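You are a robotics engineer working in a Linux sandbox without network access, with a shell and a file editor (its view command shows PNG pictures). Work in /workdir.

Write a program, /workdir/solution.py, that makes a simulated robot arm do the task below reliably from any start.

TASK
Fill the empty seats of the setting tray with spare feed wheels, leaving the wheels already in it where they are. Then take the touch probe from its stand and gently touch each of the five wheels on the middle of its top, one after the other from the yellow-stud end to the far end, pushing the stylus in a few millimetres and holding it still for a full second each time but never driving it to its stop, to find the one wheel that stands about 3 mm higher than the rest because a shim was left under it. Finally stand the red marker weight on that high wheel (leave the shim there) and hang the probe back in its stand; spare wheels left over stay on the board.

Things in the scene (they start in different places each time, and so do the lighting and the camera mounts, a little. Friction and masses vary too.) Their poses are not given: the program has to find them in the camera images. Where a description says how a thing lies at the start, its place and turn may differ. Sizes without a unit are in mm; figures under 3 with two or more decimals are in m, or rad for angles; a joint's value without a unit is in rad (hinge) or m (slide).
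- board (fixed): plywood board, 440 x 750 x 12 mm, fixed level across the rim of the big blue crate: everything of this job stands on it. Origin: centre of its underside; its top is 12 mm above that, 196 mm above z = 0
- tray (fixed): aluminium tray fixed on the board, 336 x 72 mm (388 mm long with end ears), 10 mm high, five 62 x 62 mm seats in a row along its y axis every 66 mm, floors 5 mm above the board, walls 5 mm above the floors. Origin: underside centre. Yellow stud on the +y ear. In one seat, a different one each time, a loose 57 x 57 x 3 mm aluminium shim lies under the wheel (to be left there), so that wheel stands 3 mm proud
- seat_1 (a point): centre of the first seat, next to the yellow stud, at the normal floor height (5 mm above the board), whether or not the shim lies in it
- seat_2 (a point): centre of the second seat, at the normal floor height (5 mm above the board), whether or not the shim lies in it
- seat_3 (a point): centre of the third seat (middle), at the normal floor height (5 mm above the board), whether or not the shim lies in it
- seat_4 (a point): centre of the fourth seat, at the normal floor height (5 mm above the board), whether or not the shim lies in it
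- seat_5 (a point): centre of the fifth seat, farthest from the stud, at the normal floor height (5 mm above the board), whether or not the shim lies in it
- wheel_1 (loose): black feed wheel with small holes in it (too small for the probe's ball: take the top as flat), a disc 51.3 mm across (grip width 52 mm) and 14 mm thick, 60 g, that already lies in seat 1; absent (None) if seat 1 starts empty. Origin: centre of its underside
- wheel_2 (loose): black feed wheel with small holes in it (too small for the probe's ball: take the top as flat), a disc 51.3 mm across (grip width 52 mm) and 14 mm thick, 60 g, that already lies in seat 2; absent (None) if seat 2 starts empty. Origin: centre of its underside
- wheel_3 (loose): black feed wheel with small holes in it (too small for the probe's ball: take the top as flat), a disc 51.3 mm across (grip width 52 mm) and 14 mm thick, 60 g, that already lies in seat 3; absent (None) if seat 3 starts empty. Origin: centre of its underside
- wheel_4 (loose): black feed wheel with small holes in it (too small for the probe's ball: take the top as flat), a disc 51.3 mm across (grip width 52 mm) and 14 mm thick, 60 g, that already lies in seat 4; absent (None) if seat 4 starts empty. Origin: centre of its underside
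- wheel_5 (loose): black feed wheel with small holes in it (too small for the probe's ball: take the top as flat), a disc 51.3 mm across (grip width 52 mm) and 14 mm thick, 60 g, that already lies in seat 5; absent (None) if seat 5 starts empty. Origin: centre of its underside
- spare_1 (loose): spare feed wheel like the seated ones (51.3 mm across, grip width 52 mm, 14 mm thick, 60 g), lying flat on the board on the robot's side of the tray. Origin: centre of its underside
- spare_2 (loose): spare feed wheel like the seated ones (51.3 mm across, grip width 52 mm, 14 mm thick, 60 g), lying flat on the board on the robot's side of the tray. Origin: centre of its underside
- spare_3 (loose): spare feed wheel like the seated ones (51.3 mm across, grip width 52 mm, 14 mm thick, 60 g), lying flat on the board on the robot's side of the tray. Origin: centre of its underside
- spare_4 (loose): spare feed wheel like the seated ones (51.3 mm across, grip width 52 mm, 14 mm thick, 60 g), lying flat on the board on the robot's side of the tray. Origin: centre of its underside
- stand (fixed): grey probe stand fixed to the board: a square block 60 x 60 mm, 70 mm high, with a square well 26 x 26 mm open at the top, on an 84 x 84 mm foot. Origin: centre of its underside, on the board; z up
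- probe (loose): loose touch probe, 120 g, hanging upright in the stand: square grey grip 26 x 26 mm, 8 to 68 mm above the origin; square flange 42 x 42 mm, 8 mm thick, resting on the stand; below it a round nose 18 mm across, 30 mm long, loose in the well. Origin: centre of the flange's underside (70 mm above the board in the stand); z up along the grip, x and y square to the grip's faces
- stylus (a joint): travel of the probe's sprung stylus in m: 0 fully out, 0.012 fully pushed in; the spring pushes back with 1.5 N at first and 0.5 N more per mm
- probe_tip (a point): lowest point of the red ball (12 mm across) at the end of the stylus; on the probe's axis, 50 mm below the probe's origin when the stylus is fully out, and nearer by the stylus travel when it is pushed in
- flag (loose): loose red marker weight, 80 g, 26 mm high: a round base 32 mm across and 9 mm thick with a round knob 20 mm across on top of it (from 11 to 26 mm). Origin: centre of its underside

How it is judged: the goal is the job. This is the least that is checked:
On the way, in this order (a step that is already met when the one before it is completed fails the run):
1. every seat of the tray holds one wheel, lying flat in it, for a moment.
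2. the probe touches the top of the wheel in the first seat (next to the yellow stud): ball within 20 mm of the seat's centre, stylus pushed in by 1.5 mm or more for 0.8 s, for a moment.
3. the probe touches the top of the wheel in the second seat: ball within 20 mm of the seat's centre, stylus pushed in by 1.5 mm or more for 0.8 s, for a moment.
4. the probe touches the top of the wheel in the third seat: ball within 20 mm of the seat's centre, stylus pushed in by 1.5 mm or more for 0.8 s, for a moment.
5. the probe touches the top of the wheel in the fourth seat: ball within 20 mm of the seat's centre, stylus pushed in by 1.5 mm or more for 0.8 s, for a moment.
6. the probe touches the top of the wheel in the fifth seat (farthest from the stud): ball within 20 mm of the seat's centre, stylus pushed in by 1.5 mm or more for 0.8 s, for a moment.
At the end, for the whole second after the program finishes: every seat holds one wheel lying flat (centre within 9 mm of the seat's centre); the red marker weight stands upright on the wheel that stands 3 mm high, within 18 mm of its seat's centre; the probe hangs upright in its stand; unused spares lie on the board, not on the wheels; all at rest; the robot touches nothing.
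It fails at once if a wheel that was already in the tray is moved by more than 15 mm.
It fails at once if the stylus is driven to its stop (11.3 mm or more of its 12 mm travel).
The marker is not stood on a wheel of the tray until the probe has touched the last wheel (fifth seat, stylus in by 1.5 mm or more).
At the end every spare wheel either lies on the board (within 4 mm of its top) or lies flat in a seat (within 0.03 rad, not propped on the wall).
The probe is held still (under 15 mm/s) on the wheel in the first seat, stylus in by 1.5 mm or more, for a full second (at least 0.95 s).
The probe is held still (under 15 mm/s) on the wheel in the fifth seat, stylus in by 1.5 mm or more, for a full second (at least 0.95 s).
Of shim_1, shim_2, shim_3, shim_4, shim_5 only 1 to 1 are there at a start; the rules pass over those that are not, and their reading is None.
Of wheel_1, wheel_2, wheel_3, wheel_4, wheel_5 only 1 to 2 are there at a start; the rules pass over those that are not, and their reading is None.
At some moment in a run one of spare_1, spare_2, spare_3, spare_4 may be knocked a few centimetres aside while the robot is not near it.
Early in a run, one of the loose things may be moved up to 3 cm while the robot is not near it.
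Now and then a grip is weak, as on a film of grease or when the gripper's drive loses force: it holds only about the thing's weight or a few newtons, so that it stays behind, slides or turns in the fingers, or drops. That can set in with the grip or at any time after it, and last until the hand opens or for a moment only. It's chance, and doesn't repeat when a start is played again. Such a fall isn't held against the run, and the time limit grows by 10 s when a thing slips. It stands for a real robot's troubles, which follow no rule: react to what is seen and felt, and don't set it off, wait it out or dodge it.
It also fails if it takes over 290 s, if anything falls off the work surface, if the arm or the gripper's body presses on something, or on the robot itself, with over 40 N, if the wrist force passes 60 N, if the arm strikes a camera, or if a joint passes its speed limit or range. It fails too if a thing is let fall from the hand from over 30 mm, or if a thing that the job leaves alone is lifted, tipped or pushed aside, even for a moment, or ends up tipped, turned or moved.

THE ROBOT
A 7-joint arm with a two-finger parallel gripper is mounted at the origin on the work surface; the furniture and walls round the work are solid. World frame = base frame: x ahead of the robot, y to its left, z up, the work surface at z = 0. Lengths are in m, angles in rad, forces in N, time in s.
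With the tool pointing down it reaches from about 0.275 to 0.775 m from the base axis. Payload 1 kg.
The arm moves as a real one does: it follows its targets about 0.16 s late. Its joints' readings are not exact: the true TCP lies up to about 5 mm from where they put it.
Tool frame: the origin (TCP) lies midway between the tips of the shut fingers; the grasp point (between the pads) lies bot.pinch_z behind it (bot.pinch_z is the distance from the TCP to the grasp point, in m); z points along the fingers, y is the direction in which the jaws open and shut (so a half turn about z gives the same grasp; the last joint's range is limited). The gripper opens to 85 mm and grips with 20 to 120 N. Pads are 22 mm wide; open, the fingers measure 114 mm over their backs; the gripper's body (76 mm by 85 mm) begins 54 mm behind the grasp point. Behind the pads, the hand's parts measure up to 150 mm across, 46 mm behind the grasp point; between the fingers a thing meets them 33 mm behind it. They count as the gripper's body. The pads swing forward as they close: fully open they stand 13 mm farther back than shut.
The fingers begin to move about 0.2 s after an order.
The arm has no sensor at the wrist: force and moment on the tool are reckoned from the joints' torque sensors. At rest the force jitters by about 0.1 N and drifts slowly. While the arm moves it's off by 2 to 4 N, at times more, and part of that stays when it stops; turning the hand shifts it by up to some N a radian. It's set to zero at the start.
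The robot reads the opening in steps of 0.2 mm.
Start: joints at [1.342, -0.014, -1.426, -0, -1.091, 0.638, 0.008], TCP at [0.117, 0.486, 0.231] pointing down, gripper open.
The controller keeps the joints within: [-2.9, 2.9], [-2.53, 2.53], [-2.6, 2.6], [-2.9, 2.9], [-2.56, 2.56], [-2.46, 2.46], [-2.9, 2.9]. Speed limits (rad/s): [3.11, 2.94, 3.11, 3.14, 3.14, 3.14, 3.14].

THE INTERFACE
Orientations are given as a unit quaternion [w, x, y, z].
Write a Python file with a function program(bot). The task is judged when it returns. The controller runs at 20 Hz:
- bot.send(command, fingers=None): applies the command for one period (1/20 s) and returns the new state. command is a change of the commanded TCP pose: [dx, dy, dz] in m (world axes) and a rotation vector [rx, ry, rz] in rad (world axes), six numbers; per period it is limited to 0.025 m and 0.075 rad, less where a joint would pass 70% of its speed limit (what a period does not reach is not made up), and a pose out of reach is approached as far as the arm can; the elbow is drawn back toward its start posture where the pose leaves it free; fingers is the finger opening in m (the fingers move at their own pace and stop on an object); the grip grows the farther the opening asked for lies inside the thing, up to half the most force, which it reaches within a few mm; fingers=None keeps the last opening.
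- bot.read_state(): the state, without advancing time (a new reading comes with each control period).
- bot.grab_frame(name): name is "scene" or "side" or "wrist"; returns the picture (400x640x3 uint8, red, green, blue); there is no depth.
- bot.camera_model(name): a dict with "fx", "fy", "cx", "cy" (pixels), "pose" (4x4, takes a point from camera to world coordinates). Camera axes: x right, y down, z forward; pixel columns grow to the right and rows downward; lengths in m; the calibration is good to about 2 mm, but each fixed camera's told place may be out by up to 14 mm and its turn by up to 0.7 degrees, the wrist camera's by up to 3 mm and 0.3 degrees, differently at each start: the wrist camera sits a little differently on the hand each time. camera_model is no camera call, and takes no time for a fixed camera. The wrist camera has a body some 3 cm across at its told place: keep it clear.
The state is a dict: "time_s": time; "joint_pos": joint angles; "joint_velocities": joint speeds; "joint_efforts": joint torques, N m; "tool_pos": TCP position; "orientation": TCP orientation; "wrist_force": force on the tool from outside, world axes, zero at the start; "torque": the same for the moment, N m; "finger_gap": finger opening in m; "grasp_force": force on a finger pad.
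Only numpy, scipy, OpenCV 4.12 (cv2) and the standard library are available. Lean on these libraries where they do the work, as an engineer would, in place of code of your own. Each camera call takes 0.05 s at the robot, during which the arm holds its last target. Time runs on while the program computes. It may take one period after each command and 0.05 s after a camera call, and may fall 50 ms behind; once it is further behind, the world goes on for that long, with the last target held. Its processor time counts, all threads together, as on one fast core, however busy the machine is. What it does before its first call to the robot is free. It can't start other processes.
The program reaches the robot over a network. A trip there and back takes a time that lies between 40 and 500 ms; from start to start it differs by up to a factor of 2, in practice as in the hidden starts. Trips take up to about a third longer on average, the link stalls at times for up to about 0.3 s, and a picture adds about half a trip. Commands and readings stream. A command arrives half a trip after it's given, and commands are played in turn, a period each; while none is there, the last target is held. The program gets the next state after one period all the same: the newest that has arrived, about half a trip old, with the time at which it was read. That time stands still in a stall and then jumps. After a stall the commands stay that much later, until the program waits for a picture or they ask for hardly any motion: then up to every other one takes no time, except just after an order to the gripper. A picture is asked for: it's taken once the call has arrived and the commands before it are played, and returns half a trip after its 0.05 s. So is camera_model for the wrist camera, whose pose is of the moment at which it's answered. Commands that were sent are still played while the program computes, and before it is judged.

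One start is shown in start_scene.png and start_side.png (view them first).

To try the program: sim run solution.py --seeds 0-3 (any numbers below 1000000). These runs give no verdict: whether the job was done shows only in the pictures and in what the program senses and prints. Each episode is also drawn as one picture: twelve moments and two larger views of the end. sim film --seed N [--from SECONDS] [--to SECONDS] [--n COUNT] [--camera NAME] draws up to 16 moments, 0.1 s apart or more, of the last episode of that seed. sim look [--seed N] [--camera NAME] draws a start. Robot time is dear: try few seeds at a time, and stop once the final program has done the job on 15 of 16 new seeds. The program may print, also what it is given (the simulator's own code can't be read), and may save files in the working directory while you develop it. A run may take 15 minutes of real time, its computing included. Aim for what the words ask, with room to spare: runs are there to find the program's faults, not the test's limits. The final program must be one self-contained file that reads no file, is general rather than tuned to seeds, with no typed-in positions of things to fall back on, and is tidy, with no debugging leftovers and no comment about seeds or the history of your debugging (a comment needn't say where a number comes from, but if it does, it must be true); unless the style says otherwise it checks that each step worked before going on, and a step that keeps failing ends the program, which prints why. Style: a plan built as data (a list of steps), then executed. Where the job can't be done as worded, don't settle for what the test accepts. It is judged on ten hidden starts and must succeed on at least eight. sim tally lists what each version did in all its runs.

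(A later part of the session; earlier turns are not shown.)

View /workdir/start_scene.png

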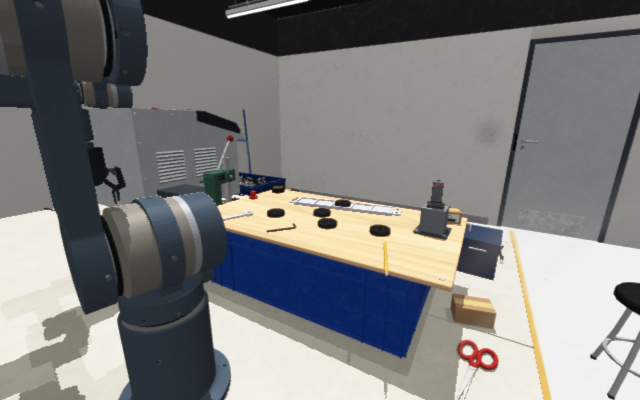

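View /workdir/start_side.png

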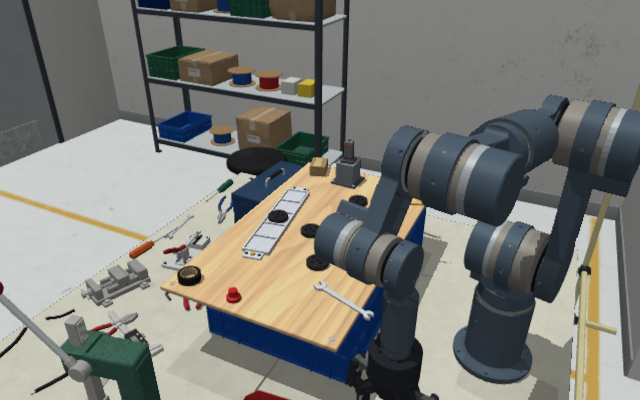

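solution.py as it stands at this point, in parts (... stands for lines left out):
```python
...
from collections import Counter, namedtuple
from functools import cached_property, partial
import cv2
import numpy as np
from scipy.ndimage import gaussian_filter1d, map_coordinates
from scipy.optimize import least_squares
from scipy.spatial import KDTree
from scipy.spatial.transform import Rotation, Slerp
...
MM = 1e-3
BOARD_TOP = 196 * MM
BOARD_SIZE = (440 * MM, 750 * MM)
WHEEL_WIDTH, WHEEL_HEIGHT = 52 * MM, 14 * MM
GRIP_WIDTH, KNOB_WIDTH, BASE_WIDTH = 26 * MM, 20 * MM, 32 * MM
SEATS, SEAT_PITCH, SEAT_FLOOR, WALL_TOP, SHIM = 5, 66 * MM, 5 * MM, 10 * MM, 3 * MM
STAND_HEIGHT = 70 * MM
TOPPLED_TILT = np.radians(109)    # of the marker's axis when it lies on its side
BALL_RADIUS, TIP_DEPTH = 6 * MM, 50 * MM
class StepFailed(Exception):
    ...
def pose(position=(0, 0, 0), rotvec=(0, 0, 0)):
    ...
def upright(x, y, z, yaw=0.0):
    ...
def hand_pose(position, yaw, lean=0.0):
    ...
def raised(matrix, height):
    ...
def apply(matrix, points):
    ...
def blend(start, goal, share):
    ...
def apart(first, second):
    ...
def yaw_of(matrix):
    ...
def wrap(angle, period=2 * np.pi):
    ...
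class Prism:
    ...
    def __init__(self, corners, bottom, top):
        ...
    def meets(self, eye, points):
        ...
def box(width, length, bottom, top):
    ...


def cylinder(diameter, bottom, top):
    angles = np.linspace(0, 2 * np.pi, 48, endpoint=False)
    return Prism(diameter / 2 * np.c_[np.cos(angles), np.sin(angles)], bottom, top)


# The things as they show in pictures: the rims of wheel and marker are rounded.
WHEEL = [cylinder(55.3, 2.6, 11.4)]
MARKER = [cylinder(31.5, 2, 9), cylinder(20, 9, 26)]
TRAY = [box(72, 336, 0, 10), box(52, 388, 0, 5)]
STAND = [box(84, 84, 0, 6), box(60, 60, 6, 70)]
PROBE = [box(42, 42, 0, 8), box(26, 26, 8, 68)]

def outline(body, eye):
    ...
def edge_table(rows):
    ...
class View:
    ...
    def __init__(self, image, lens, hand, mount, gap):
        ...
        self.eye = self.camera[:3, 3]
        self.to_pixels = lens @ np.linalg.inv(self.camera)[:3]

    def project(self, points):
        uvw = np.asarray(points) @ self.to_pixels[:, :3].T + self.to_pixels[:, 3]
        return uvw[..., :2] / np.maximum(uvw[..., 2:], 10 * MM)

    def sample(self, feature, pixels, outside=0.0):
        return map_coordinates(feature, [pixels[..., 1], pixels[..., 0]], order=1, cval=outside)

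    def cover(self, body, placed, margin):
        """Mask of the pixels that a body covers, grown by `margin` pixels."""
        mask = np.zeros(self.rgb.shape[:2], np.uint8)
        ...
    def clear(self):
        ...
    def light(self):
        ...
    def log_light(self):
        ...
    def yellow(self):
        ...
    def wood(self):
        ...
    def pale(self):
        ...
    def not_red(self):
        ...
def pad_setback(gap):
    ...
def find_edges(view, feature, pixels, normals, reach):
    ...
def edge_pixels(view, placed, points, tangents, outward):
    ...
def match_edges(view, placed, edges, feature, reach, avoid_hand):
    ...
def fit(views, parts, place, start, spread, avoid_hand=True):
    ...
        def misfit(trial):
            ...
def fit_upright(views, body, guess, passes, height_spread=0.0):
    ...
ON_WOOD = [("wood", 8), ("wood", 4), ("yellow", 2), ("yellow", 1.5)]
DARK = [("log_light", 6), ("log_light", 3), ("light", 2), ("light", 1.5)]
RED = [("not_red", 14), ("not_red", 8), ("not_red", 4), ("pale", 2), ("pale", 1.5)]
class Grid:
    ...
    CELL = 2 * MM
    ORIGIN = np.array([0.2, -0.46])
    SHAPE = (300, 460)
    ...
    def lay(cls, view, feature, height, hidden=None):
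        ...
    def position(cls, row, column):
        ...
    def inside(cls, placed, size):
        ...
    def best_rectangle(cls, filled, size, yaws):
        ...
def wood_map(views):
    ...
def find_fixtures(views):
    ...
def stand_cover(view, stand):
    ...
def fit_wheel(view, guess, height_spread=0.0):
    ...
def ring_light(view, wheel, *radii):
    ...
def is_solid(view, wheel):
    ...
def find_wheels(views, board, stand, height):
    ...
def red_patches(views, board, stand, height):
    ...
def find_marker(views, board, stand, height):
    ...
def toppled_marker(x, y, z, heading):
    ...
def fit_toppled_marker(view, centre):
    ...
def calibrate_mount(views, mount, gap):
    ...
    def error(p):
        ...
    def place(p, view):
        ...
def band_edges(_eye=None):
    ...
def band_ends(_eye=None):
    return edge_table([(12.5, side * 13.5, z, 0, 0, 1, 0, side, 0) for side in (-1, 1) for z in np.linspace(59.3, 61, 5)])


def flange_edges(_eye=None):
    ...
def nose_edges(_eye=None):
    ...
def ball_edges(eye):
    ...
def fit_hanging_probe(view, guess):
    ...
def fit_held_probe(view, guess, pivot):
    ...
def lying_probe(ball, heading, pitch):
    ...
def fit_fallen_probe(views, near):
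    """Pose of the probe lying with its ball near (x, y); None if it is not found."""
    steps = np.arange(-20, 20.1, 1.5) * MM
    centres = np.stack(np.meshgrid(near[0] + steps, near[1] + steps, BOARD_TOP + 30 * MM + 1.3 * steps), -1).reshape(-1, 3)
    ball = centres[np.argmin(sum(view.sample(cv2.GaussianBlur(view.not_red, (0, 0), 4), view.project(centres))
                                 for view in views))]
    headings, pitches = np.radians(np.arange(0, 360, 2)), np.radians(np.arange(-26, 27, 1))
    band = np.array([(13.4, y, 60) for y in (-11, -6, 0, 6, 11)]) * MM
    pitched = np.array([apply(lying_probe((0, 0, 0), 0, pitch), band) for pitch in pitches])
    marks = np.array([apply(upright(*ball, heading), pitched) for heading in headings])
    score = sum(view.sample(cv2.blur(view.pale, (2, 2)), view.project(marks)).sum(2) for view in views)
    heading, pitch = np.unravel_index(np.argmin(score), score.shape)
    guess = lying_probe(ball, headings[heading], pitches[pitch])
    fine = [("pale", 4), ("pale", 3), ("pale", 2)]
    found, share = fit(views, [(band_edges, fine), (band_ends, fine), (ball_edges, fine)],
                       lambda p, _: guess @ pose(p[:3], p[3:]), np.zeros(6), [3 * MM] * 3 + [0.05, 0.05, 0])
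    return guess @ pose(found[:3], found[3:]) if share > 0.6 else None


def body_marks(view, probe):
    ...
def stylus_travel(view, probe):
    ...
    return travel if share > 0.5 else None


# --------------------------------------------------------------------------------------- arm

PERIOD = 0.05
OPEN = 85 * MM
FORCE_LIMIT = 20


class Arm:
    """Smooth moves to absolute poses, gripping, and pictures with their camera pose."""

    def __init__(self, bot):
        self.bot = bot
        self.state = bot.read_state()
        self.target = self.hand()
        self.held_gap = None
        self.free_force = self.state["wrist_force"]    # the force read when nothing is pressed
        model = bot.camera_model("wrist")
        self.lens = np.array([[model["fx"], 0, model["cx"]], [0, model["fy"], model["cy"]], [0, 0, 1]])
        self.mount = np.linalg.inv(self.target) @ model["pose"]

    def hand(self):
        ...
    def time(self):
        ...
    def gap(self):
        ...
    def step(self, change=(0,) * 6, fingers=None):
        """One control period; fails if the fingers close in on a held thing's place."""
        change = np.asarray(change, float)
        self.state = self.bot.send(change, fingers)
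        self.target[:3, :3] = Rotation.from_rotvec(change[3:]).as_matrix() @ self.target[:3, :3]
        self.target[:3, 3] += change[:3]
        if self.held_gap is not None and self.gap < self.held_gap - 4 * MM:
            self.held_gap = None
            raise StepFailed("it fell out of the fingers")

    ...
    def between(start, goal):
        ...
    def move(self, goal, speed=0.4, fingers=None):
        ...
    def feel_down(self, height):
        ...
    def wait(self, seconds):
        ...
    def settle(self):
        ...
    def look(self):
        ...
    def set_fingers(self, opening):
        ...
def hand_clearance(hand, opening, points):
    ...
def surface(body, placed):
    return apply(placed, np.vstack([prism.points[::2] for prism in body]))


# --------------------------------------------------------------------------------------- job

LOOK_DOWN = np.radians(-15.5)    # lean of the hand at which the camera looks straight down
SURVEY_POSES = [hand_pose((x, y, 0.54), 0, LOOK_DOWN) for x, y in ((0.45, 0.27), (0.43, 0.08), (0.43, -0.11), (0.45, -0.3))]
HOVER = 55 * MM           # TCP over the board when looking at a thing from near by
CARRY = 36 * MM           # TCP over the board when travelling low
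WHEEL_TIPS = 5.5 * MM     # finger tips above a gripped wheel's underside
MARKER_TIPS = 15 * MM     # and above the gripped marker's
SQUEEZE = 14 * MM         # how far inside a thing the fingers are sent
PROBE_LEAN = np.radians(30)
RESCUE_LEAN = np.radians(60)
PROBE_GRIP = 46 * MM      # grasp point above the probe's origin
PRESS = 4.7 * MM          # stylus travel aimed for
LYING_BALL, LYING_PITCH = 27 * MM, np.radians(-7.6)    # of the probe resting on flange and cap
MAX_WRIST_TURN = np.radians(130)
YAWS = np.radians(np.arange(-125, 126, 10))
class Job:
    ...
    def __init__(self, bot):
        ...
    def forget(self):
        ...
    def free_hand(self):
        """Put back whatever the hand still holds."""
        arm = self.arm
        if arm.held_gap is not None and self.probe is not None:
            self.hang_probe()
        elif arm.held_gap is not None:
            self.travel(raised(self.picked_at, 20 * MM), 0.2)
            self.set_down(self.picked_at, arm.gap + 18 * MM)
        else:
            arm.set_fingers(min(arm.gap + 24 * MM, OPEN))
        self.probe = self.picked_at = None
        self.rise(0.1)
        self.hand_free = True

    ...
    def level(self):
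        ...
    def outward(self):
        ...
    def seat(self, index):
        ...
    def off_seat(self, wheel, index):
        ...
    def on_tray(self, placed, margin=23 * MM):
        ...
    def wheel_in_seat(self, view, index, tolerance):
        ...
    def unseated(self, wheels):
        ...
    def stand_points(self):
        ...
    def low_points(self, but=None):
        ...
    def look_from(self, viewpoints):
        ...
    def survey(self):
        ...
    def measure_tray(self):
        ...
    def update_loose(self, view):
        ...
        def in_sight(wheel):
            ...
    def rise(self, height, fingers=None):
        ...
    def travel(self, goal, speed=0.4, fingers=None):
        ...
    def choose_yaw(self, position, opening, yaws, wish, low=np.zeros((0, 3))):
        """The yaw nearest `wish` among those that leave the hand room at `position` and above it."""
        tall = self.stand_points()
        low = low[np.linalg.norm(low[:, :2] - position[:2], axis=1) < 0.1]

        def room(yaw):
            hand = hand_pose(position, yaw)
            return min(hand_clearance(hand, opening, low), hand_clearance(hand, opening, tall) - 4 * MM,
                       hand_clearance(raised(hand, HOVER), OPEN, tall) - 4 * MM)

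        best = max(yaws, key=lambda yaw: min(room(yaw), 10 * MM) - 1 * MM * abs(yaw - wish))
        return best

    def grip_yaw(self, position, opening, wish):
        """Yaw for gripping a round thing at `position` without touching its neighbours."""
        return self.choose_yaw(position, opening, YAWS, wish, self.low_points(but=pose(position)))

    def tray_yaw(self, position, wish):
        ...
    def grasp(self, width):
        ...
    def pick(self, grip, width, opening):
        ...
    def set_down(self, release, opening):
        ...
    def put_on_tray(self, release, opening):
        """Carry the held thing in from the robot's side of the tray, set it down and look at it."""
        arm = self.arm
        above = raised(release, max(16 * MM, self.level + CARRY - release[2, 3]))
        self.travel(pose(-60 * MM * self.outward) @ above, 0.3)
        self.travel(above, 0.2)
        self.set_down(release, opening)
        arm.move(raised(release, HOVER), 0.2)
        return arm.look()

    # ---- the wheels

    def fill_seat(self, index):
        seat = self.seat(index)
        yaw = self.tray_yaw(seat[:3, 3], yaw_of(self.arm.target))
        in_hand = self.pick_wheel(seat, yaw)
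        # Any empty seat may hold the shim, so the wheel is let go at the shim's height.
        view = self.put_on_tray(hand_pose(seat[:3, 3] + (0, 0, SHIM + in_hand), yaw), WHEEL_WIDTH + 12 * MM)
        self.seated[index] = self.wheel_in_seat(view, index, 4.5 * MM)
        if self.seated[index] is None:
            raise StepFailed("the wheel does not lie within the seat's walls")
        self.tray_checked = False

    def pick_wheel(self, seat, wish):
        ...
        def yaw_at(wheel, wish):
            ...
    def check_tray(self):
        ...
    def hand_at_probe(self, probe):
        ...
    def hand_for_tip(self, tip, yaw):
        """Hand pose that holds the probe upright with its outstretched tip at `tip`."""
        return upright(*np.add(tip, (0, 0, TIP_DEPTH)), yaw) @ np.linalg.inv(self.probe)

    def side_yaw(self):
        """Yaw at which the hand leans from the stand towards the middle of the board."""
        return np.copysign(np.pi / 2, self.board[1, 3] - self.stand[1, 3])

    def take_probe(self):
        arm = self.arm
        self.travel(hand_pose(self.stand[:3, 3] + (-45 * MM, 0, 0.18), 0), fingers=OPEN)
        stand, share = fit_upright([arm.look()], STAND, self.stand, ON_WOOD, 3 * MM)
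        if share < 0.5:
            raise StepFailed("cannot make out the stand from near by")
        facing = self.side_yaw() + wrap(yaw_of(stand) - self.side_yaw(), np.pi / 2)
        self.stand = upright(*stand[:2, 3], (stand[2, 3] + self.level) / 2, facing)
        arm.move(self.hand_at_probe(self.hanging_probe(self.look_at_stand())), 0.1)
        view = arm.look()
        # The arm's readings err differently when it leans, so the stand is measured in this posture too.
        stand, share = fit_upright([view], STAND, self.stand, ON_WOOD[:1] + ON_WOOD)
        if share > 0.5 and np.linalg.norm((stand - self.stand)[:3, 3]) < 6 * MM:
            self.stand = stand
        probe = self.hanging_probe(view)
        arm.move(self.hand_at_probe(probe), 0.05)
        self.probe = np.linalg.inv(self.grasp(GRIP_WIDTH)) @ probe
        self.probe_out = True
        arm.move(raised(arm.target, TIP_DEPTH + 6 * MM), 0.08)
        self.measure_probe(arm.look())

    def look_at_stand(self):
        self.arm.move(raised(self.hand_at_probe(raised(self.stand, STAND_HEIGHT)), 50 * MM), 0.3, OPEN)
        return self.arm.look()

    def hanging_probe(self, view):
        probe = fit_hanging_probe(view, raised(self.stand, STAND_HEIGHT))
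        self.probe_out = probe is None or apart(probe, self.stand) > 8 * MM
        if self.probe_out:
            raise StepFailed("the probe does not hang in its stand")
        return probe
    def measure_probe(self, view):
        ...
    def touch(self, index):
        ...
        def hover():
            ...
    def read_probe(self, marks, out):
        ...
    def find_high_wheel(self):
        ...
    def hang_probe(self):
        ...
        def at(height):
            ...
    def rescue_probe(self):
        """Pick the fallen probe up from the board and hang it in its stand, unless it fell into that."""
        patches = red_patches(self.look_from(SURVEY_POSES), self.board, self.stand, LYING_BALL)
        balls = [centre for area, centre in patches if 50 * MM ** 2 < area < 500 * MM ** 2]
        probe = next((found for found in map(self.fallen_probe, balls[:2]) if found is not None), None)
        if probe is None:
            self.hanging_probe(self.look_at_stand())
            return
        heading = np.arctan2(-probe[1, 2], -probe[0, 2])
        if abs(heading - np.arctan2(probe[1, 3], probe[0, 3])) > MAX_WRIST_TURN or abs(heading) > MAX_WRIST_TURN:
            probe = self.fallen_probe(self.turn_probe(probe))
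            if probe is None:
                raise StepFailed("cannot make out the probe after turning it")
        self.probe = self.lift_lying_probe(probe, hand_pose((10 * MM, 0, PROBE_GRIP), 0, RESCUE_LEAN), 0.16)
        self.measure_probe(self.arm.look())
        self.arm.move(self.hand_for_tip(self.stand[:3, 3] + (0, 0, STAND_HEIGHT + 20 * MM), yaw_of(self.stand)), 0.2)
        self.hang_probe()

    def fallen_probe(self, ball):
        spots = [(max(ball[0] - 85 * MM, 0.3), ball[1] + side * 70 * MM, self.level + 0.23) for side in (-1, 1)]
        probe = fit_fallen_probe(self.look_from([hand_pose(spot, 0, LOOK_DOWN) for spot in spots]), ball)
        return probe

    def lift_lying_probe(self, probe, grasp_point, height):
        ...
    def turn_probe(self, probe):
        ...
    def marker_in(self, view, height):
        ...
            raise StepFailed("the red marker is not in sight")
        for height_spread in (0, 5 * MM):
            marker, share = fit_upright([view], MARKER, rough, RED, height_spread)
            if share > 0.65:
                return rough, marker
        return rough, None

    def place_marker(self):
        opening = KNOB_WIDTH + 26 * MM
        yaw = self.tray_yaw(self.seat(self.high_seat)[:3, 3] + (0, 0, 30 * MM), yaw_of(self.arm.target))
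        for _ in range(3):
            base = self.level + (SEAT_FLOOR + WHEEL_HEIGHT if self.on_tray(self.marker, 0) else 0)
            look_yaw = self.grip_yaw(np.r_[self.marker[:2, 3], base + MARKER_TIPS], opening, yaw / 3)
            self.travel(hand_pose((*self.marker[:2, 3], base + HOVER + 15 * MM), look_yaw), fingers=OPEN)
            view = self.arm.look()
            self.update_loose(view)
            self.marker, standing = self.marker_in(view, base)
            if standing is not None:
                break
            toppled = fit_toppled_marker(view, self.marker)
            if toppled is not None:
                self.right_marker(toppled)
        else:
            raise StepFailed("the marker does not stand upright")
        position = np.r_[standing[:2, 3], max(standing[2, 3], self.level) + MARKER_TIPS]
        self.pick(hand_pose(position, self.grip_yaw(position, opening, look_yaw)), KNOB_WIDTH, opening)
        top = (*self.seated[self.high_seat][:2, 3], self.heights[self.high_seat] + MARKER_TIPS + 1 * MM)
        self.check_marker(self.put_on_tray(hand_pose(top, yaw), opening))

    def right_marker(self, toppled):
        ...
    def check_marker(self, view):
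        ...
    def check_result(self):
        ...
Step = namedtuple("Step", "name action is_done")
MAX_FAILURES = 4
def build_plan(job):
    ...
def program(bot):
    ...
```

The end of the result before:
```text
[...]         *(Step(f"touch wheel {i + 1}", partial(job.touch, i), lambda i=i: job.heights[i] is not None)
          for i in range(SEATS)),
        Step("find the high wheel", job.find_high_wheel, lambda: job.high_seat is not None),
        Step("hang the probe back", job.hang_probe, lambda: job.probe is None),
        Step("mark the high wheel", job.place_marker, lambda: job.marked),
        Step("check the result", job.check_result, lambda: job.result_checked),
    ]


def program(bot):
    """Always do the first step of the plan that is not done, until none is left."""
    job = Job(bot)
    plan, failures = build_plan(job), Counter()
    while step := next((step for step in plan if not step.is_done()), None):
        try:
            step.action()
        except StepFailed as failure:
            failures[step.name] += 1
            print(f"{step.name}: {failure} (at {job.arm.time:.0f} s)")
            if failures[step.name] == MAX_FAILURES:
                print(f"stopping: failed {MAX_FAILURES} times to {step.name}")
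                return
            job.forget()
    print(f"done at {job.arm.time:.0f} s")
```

```bash
cd /workdir; python3 - <<'E'
s=open('solution.py').read()
def rep(a,b):
    global s
    assert s.count(a)==1,(a,s.count(a)); s=s.replace(a,b)
rep('''        arm.move(raised(arm.target, TIP_DEPTH + 6 * MM), 0.08)
        self.measure_probe(arm.look())
''','''        arm.move(raised(arm.target, TIP_DEPTH + 6 * MM), 0.08)
        self.clear_stand()

    def hand_at_well(self, height):
        """Hand pose that holds the probe's tip over the stand's well, `height` above its rim."""
        return self.hand_for_tip(self.stand[:3, 3] + (0, 0, STAND_HEIGHT + height), yaw_of(self.stand))

    def clear_stand(self):
        """Hold the probe's tip higher than the stand, however the probe has slid in the fingers."""
        self.rise(self.hand_at_well(10 * MM)[2, 3] - BOARD_TOP)
        self.measure_probe(self.arm.look())
        self.rise(self.hand_at_well(10 * MM)[2, 3] - BOARD_TOP)
''')
rep('''        arm = self.arm

        def at(height):
            return self.hand_for_tip(self.stand[:3, 3] + (0, 0, STAND_HEIGHT + height), yaw_of(self.stand))

        self.rise(at(14 * MM)[2, 3] - BOARD_TOP)
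        self.measure_probe(arm.look())
        self.rise(at(14 * MM)[2, 3] - BOARD_TOP)
''','''        """Lower the probe into its stand, let go, and see that it hangs there."""
        arm, at = self.arm, self.hand_at_well
        self.clear_stand()
''')
rep("self.arm.move(self.hand_for_tip(self.stand[:3, 3] + (0, 0, STAND_HEIGHT + 20 * MM), yaw_of(self.stand)), 0.2)","self.arm.move(self.hand_at_well(20 * MM), 0.2)")
rep('''        best = max(yaws, key=lambda yaw: min(room(yaw), 10 * MM) - 1 * MM * abs(yaw - wish))
        return best
''','''        return max(yaws, key=lambda yaw: min(room(yaw), 10 * MM) - 1 * MM * abs(yaw - wish))
''')
rep('''        probe = fit_fallen_probe(self.look_from([hand_pose(spot, 0, LOOK_DOWN) for spot in spots]), ball)
        return probe
''','''        return fit_fallen_probe(self.look_from([hand_pose(spot, 0, LOOK_DOWN) for spot in spots]), ball)
''')
rep("def sample(self, feature, pixels, outside=0.0):","def sample(self, feature, pixels):")
rep(", order=1, cval=outside)",", order=1)")
rep("# The things as they show in pictures: the rims of wheel and marker are rounded.","# The things as they show in pictures: rims are rounded, and a wheel looks wider than it grips.")
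rep("hand_pose((x, y, 0.54), 0, LOOK_DOWN) for x, y in","hand_pose((x, y, 0.54), 0, LOOK_DOWN)\n                for x, y in")
rep("(12.5, side * 13.5, z, 0, 0, 1, 0, side, 0) for side","(12.5, side * 13.5, z, 0, 0, 1, 0, side, 0)\n                       for side")
rep('''    centres = np.stack(np.meshgrid(near[0] + steps, near[1] + steps, BOARD_TOP + 30 * MM + 1.3 * steps), -1).reshape(-1, 3)
''','''    heights = BOARD_TOP + 30 * MM + 1.3 * steps
    centres = np.stack(np.meshgrid(near[0] + steps, near[1] + steps, heights), -1).reshape(-1, 3)
''')
rep("    def take_probe(self):\n","    def take_probe(self):\n        \"\"\"Measure the stand and the probe, grip the probe with the hand leaning, and lift it out.\"\"\"\n")
rep("    def fill_seat(self, index):\n","    def fill_seat(self, index):\n        \"\"\"Bring a wheel into an empty seat, and see that it lies within the walls.\"\"\"\n")
rep("    def place_marker(self):\n","    def place_marker(self):\n        \"\"\"Stand the marker on the high wheel, and see that it stands there.\"\"\"\n")
rep("        self.held_gap = None\n        self.free_force","        self.held_gap = None                           # the fingers' opening while they hold a thing\n        self.free_force")
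rep("FORCE_LIMIT = 20\n","FORCE_LIMIT = 20    # N against the direction of a move\n")
open('solution.py','w').write(s)
E
python3 -m pyflakes solution.py; awk 'length>120' solution.py; grep -n -i -E "dbg|seed" solution.py; sim run solution.py --seeds 100-107
```

```text
seed 100: ran (118.47 s, 1.34 s of it while the program computed)
  peaks (forces smoothed over 0.04 s; joint_speed as a share of its limit): {'wrist_N': 16.39, 'joint_speed': 0.48}
  printed:
    wheel 1: top 18.2 mm over the board, stylus in 5.2 mm
    wheel 2: top 18.2 mm over the board, stylus in 4.4 mm
    wheel 3: top 18.1 mm over the board, stylus in 3.9 mm
    wheel 4: top 18.1 mm over the board, stylus in 4.2 mm
    wheel 5: top 21.0 mm over the board, stylus in 5.3 mm
    wheel 5 stands high
    done at 117 s
seed 101: ran (140.42 s, 1.66 s of it while the program computed)
  peaks (forces smoothed over 0.04 s; joint_speed as a share of its limit): {'wrist_N': 16.63, 'joint_speed': 0.47}
  printed:
    fill seat 3: it fell out of the fingers (at 29 s)
    wheel 1: top 18.6 mm over the board, stylus in 5.3 mm
    wheel 2: top 18.5 mm over the board, stylus in 5.2 mm
    wheel 3: top 17.6 mm over the board, stylus in 4.6 mm
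    wheel 4: top 21.5 mm over the board, stylus in 6.1 mm
    wheel 5: top 18.6 mm over the board, stylus in 3.8 mm
    wheel 4 stands high
    done at 139 s
seed 102: ran (133.37 s, 1.37 s of it while the program computed)
  peaks (forces smoothed over 0.04 s; joint_speed as a share of its limit): {'wrist_N': 14.8, 'joint_speed': 0.46}
  printed:
    wheel 1: top 17.4 mm over the board, stylus in 4.3 mm
    wheel 2: top 17.3 mm over the board, stylus in 4.5 mm
    wheel 3: top 20.2 mm over the board, stylus in 5.6 mm
    wheel 4: top 17.2 mm over the board, stylus in 4.4 mm
    wheel 5: top 17.1 mm over the board, stylus in 4.3 mm
    wheel 3 stands high
    done at 132 s
seed 103: ran (127.85 s, 1.26 s of it while the program computed)
  peaks (forces smoothed over 0.04 s; joint_speed as a share of its limit): {'wrist_N': 16.35, 'joint_speed': 0.46}
  printed:
    wheel 1: top 21.2 mm over the board, stylus in 4.5 mm
    wheel 2: top 18.0 mm over the board, stylus in 4.0 mm
    wheel 3: top 18.0 mm over the board, stylus in 4.2 mm
    wheel 4: top 17.9 mm over the board, stylus in 4.2 mm
    wheel 5: top 17.9 mm over the board, stylus in 4.3 mm
    wheel 1 stands high
    done at 126 s
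seed 104: ran (127.47 s, 1.48 s of it while the program computed)
  peaks (forces smoothed over 0.04 s; joint_speed as a share of its limit): {'wrist_N': 14.26, 'joint_speed': 0.47}
  printed:
    wheel 1: top 17.8 mm over the board, stylus in 4.4 mm
    wheel 2: top 20.9 mm over the board, stylus in 5.8 mm
    wheel 3: top 17.9 mm over the board, stylus in 3.6 mm
    wheel 4: top 17.8 mm over the board, stylus in 4.3 mm
    wheel 5: top 17.7 mm over the board, stylus in 4.3 mm
    wheel 2 stands high
    done at 126 s
seed 105: ran (139.06 s, 1.48 s of it while the program computed)
  peaks (forces smoothed over 0.04 s; joint_speed as a share of its limit): {'wrist_N': 15.8, 'joint_speed': 0.43}
  printed:
    fill seat 5: it fell out of the fingers (at 41 s)
    wheel 1: top 21.5 mm over the board, stylus in 4.6 mm
    wheel 2: top 18.5 mm over the board, stylus in 4.4 mm
    wheel 3: top 18.4 mm over the board, stylus in 4.3 mm
    wheel 4: top 18.4 mm over the board, stylus in 4.3 mm
    wheel 5: top 18.3 mm over the board, stylus in 4.5 mm
    wheel 1 stands high
    done at 137 s
seed 106: ran (128.31 s, 1.05 s of it while the program computed)
  peaks (forces smoothed over 0.04 s; joint_speed as a share of its limit): {'wrist_N': 14.75, 'joint_speed': 0.41}
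  printed:
    wheel 1: top 17.8 mm over the board, stylus in 4.6 mm
    wheel 2: top 17.6 mm over the board, stylus in 3.9 mm
    wheel 3: top 20.6 mm over the board, stylus in 5.7 mm
    wheel 4: top 17.5 mm over the board, stylus in 4.4 mm
    wheel 5: top 17.4 mm over the board, stylus in 4.2 mm
    wheel 3 stands high
    done at 127 s
seed 107: ran (110.79 s, 1.18 s of it while the program computed)
  peaks (forces smoothed over 0.04 s; joint_speed as a share of its limit): {'wrist_N': 17.73, 'joint_speed': 0.53}
  printed:
    weak grip of 19 N, gripping again
    wheel 1: top 18.0 mm over the board, stylus in 4.3 mm
    wheel 2: top 17.8 mm over the board, stylus in 4.8 mm
    wheel 3: top 21.4 mm over the board, stylus in 5.8 mm
    wheel 4: top 18.5 mm over the board, stylus in 4.1 mm
    wheel 5: top 18.6 mm over the board, stylus in 4.0 mm
    wheel 3 stands high
    done at 109 s
seed 100 drawn, picture: /workdir/pics/film_52_100.png
seed 101 drawn, picture: /workdir/pics/film_52_101.png
seed 102 drawn, picture: /workdir/pics/film_52_102.png
seed 103 drawn, picture: /workdir/pics/film_52_103.png
seed 104 drawn, picture: /workdir/pics/film_52_104.png
seed 105 drawn, picture: /workdir/pics/film_52_105.png
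seed 106 drawn, picture: /workdir/pics/film_52_106.png
seed 107 drawn, picture: /workdir/pics/film_52_107.png
8 run
```

```bash
cd /workdir; sim run solution.py --seeds 108-115; python3 - <<'E'
import cv2,glob,numpy as np
for k,r in enumerate((range(100,108),range(108,116))):
    ims=[]
    for s in r:
        im=cv2.imread(sorted(glob.glob(f'pics/film_*_{s}.png'))[-1])[675:]
        c=np.hstack([im[60:290,:600],im[120:350,700:1100]]).copy();cv2.putText(c,str(s),(5,25),0,.8,(255,0,0),2);ims.append(c)
    cv2.imwrite(f'd/end{k}.png',np.vstack([np.hstack(ims[i:i+2]) for i in range(0,8,2)]))
E
```

View /workdir/d/end0.png

View /workdir/d/end1.png

```text
seed 108: ran (123.41 s, 1.52 s of it while the program computed)
  peaks (forces smoothed over 0.04 s; joint_speed as a share of its limit): {'wrist_N': 15.41, 'joint_speed': 0.5}
  printed:
    wheel 1: top 17.7 mm over the board, stylus in 4.8 mm
    wheel 2: top 17.7 mm over the board, stylus in 4.8 mm
    wheel 3: top 17.6 mm over the board, stylus in 5.5 mm
    wheel 4: top 20.7 mm over the board, stylus in 5.4 mm
    wheel 5: top 17.2 mm over the board, stylus in 4.3 mm
    wheel 4 stands high
    done at 122 s
seed 109: ran (133.47 s, 1.43 s of it while the program computed)
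  peaks (forces smoothed over 0.04 s; joint_speed as a share of its limit): {'wrist_N': 16.62, 'joint_speed': 0.47}
  printed:
    wheel 1: top 17.6 mm over the board, stylus in 4.4 mm
    wheel 2: top 17.5 mm over the board, stylus in 4.2 mm
    wheel 3: top 17.5 mm over the board, stylus in 4.4 mm
    wheel 4: top 20.3 mm over the board, stylus in 5.5 mm
    wheel 5: top 17.4 mm over the board, stylus in 4.4 mm
    wheel 4 stands high
    done at 132 s
seed 110: ran (125.59 s, 1.32 s of it while the program computed)
  peaks (forces smoothed over 0.04 s; joint_speed as a share of its limit): {'wrist_N': 14.42, 'joint_speed': 0.44}
  printed:
    wheel 1: top 18.0 mm over the board, stylus in 4.4 mm
    wheel 2: top 20.9 mm over the board, stylus in 5.4 mm
    wheel 3: top 17.8 mm over the board, stylus in 4.2 mm
    wheel 4: top 17.9 mm over the board, stylus in 4.5 mm
    wheel 5: top 17.8 mm over the board, stylus in 4.9 mm
    wheel 2 stands high
    done at 124 s
seed 111: ran (136.47 s, 1.48 s of it while the program computed)
  peaks (forces smoothed over 0.04 s; joint_speed as a share of its limit): {'wrist_N': 14.16, 'joint_speed': 0.45}
  printed:
    wheel 1: top 17.9 mm over the board, stylus in 4.5 mm
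    wheel 2: top 17.8 mm over the board, stylus in 3.8 mm
    wheel 3: top 17.7 mm over the board, stylus in 4.2 mm
    wheel 4: top 17.7 mm over the board, stylus in 4.4 mm
    wheel 5: top 20.8 mm over the board, stylus in 5.4 mm
    wheel 5 stands high
    done at 135 s
seed 112: ran (124.67 s, 1.28 s of it while the program computed)
  peaks (forces smoothed over 0.04 s; joint_speed as a share of its limit): {'wrist_N': 14.62, 'joint_speed': 0.46}
  printed:
    wheel 1: top 18.5 mm over the board, stylus in 4.4 mm
    wheel 2: top 18.3 mm over the board, stylus in 4.3 mm
    wheel 3: top 21.2 mm over the board, stylus in 5.5 mm
    wheel 4: top 18.1 mm over the board, stylus in 3.7 mm
    wheel 5: top 18.1 mm over the board, stylus in 4.3 mm
    wheel 3 stands high
    done at 123 s
seed 113: ran (143.74 s, 1.34 s of it while the program computed)
  peaks (forces smoothed over 0.04 s; joint_speed as a share of its limit): {'wrist_N': 17.56, 'joint_speed': 0.46}
  printed:
    fill seat 4: it fell out of the fingers (at 38 s)
    wheel 1: top 17.7 mm over the board, stylus in 4.6 mm
    wheel 2: top 17.6 mm over the board, stylus in 4.3 mm
    wheel 3: top 20.5 mm over the board, stylus in 5.7 mm
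    wheel 4: top 17.5 mm over the board, stylus in 4.3 mm
    wheel 5: top 17.6 mm over the board, stylus in 5.0 mm
    wheel 3 stands high
    done at 142 s
seed 114: ran (146.6 s, 1.88 s of it while the program computed)
  peaks (forces smoothed over 0.04 s; joint_speed as a share of its limit): {'wrist_N': 15.43, 'joint_speed': 0.5}
  printed:
    fill seat 4: it fell out of the fingers (at 50 s)
    wheel 1: top 18.2 mm over the board, stylus in 4.2 mm
    wheel 2: top 18.1 mm over the board, stylus in 3.6 mm
    wheel 3: top 18.0 mm over the board, stylus in 4.2 mm
    wheel 4: top 18.0 mm over the board, stylus in 4.4 mm
    wheel 5: top 21.1 mm over the board, stylus in 5.4 mm
    wheel 5 stands high
    done at 145 s
seed 115: ran (148.65 s, 1.94 s of it while the program computed)
  peaks (forces smoothed over 0.04 s; joint_speed as a share of its limit): {'wrist_N': 16.51, 'joint_speed': 0.45}
  printed:
    fill seat 2: it fell out of the fingers (at 31 s)
    wheel 1: top 21.2 mm over the board, stylus in 4.5 mm
    wheel 2: top 18.1 mm over the board, stylus in 4.6 mm
    wheel 3: top 18.1 mm over the board, stylus in 4.4 mm
    wheel 4: top 18.2 mm over the board, stylus in 4.5 mm
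    wheel 5: top 18.2 mm over the board, stylus in 4.5 mm
    wheel 1 stands high
    done at 147 s
seed 108 drawn, picture: /workdir/pics/film_60_108.png
seed 109 drawn, picture: /workdir/pics/film_60_109.png
seed 110 drawn, picture: /workdir/pics/film_60_110.png
seed 111 drawn, picture: /workdir/pics/film_60_111.png
seed 112 drawn, picture: /workdir/pics/film_60_112.png
seed 113 drawn, picture: /workdir/pics/film_60_113.png
seed 114 drawn, picture: /workdir/pics/film_60_114.png
seed 115 drawn, picture: /workdir/pics/film_60_115.png
8 run
```

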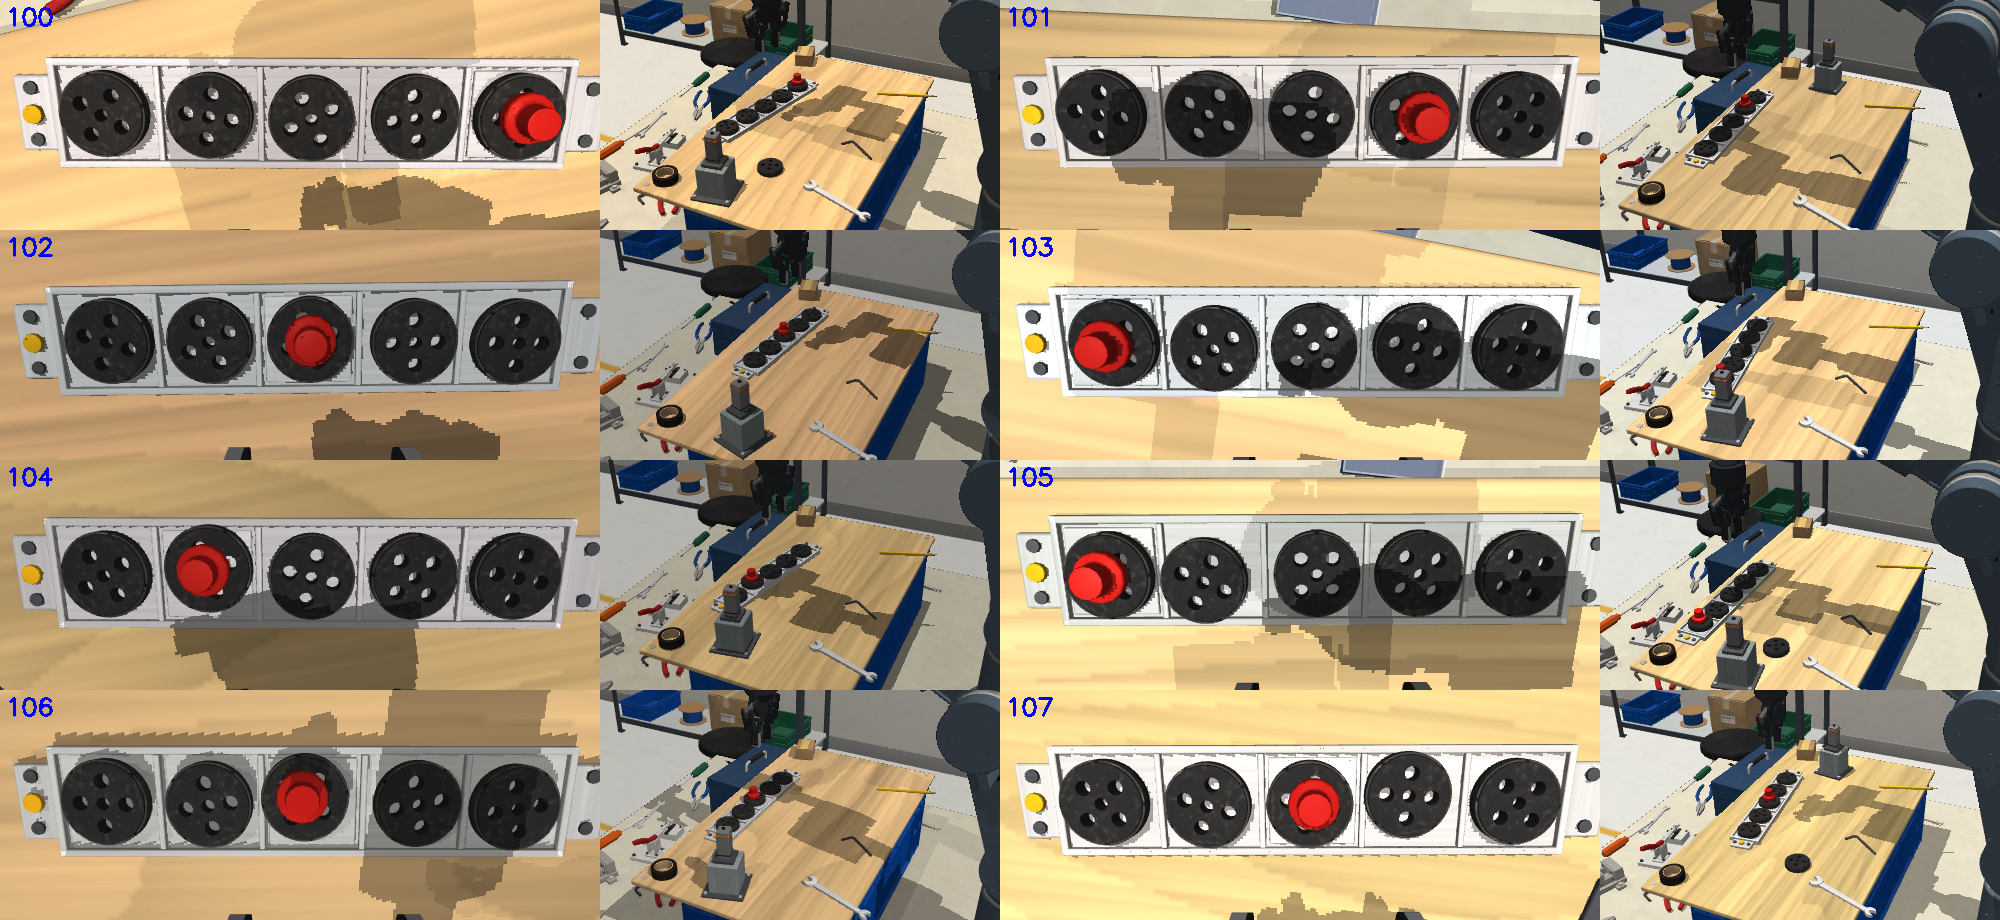

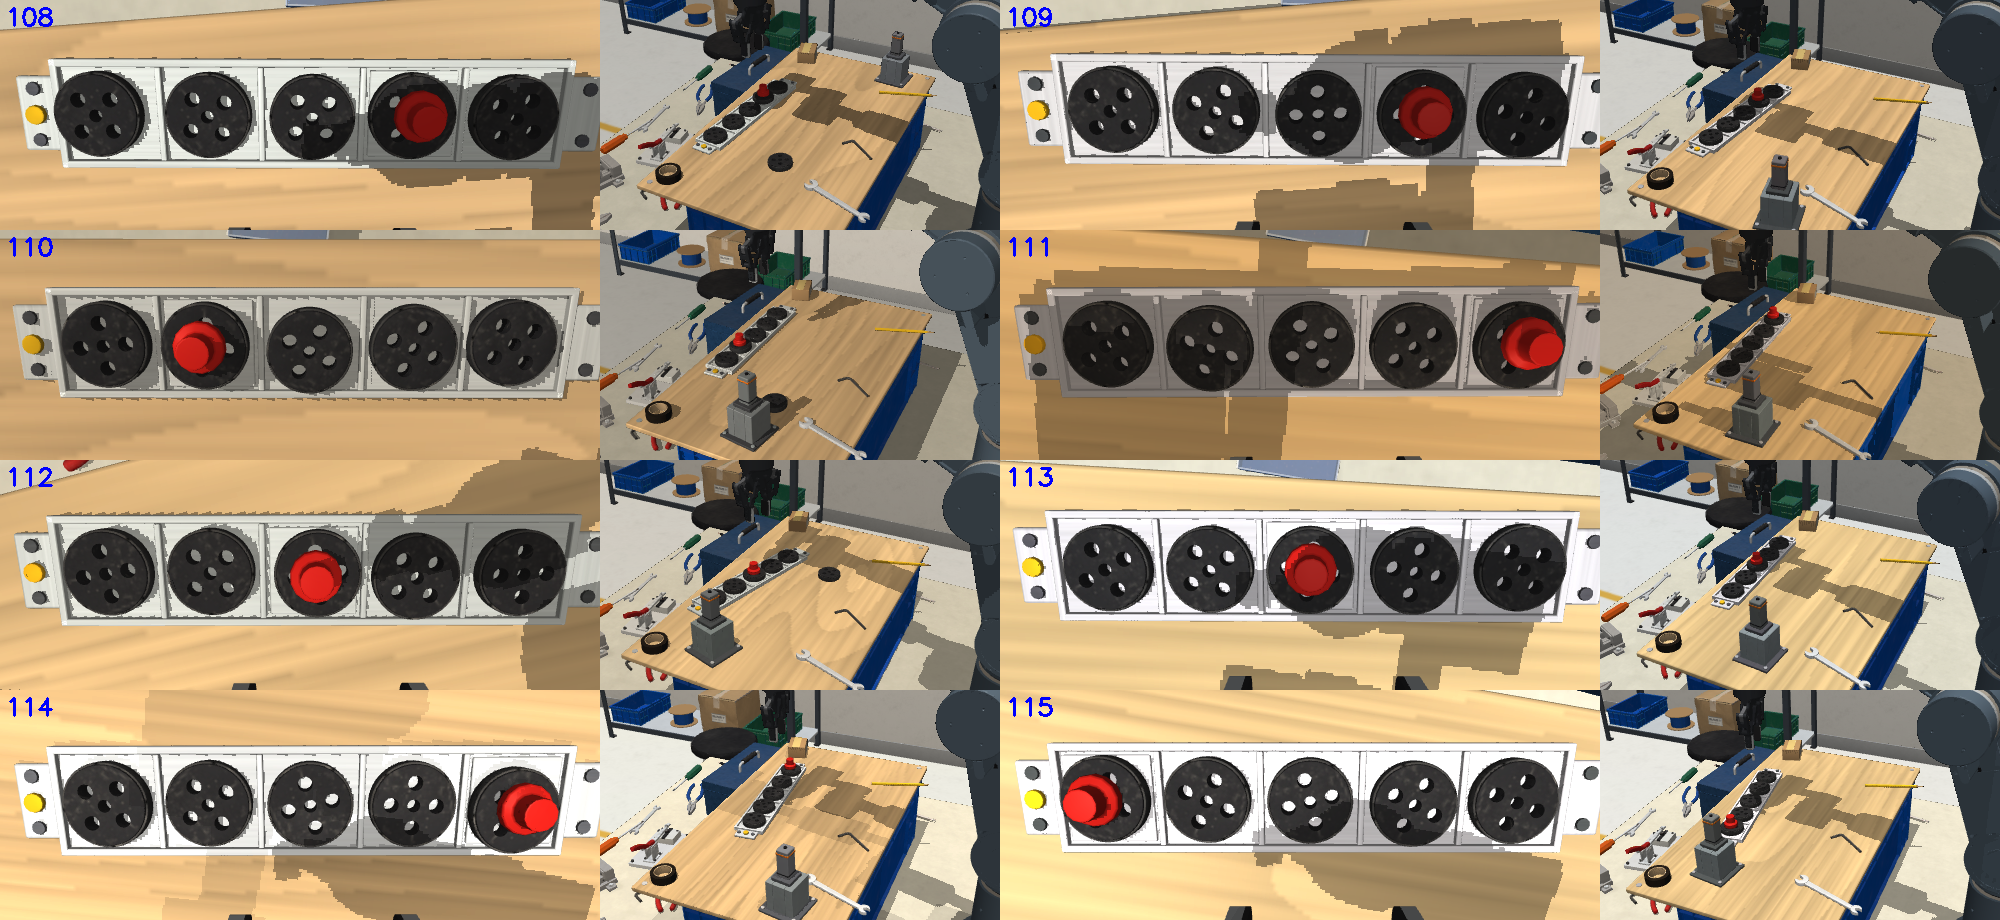

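```bash
cd /workdir && sim tally | tail -40; python3 -m py_compile solution.py && wc -l solution.py; grep -n -i -E "seed|dbg|debug|open\(|imwrite" solution.py
```

```text
versions 1-2: 5 runs
version 3, dev/e3.py: 10 runs, on seeds 0-9; peak wrist force 2 N, highest fall 0 mm, largest shift of a thing to be left alone 0 mm
version 4, dev/run.py: 1 runs, on seeds 0; peak wrist force 1 N, highest fall 0 mm, largest shift of a thing to be left alone 0 mm
version 5, dev/run.py: 1 runs, on seeds 0; peak wrist force 25 N, highest fall 0 mm, largest shift of a thing to be left alone 1 mm
version 6, dev/run.py: 2 runs, on seeds 1-2; peak wrist force 38 N, highest fall 0 mm, largest shift of a thing to be left alone 0 mm
version 7, dev/run.py: 2 runs, on seeds 1-2; peak wrist force 39 N, highest fall 1 mm, largest shift of a thing to be left alone 1 mm
version 8, dev/run.py: 4 runs, on seeds 2-5; peak wrist force 17 N, highest fall 1 mm, largest shift of a thing to be left alone 2 mm
version 9, dev/run.py: 3 runs, on seeds 0-2; peak wrist force 17 N, highest fall 69 mm, largest shift of a thing to be left alone 1 mm
version 10, dev/run.py: 3 runs, on seeds 0-1,3; peak wrist force 47 N, highest fall 68 mm, largest shift of a thing to be left alone 2 mm
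version 11, dev/run.py: 6 runs, on seeds 6-11; peak wrist force 18 N, highest fall 1 mm, largest shift of a thing to be left alone 2 mm
version 12, dev/run.py: 4 runs, on seeds 12-15; peak wrist force 28 N, highest fall 29 mm, largest shift of a thing to be left alone 1 mm
version 13, dev/run.py: 3 runs, on seeds 4,12-13; peak wrist force 9 N, highest fall 26 mm, largest shift of a thing to be left alone 0 mm
version 14, solution.py as it stands: 16 runs, on seeds 100-115; peak wrist force 18 N, highest fall 21 mm, largest shift of a thing to be left alone 3 mm
1342 solution.py
```

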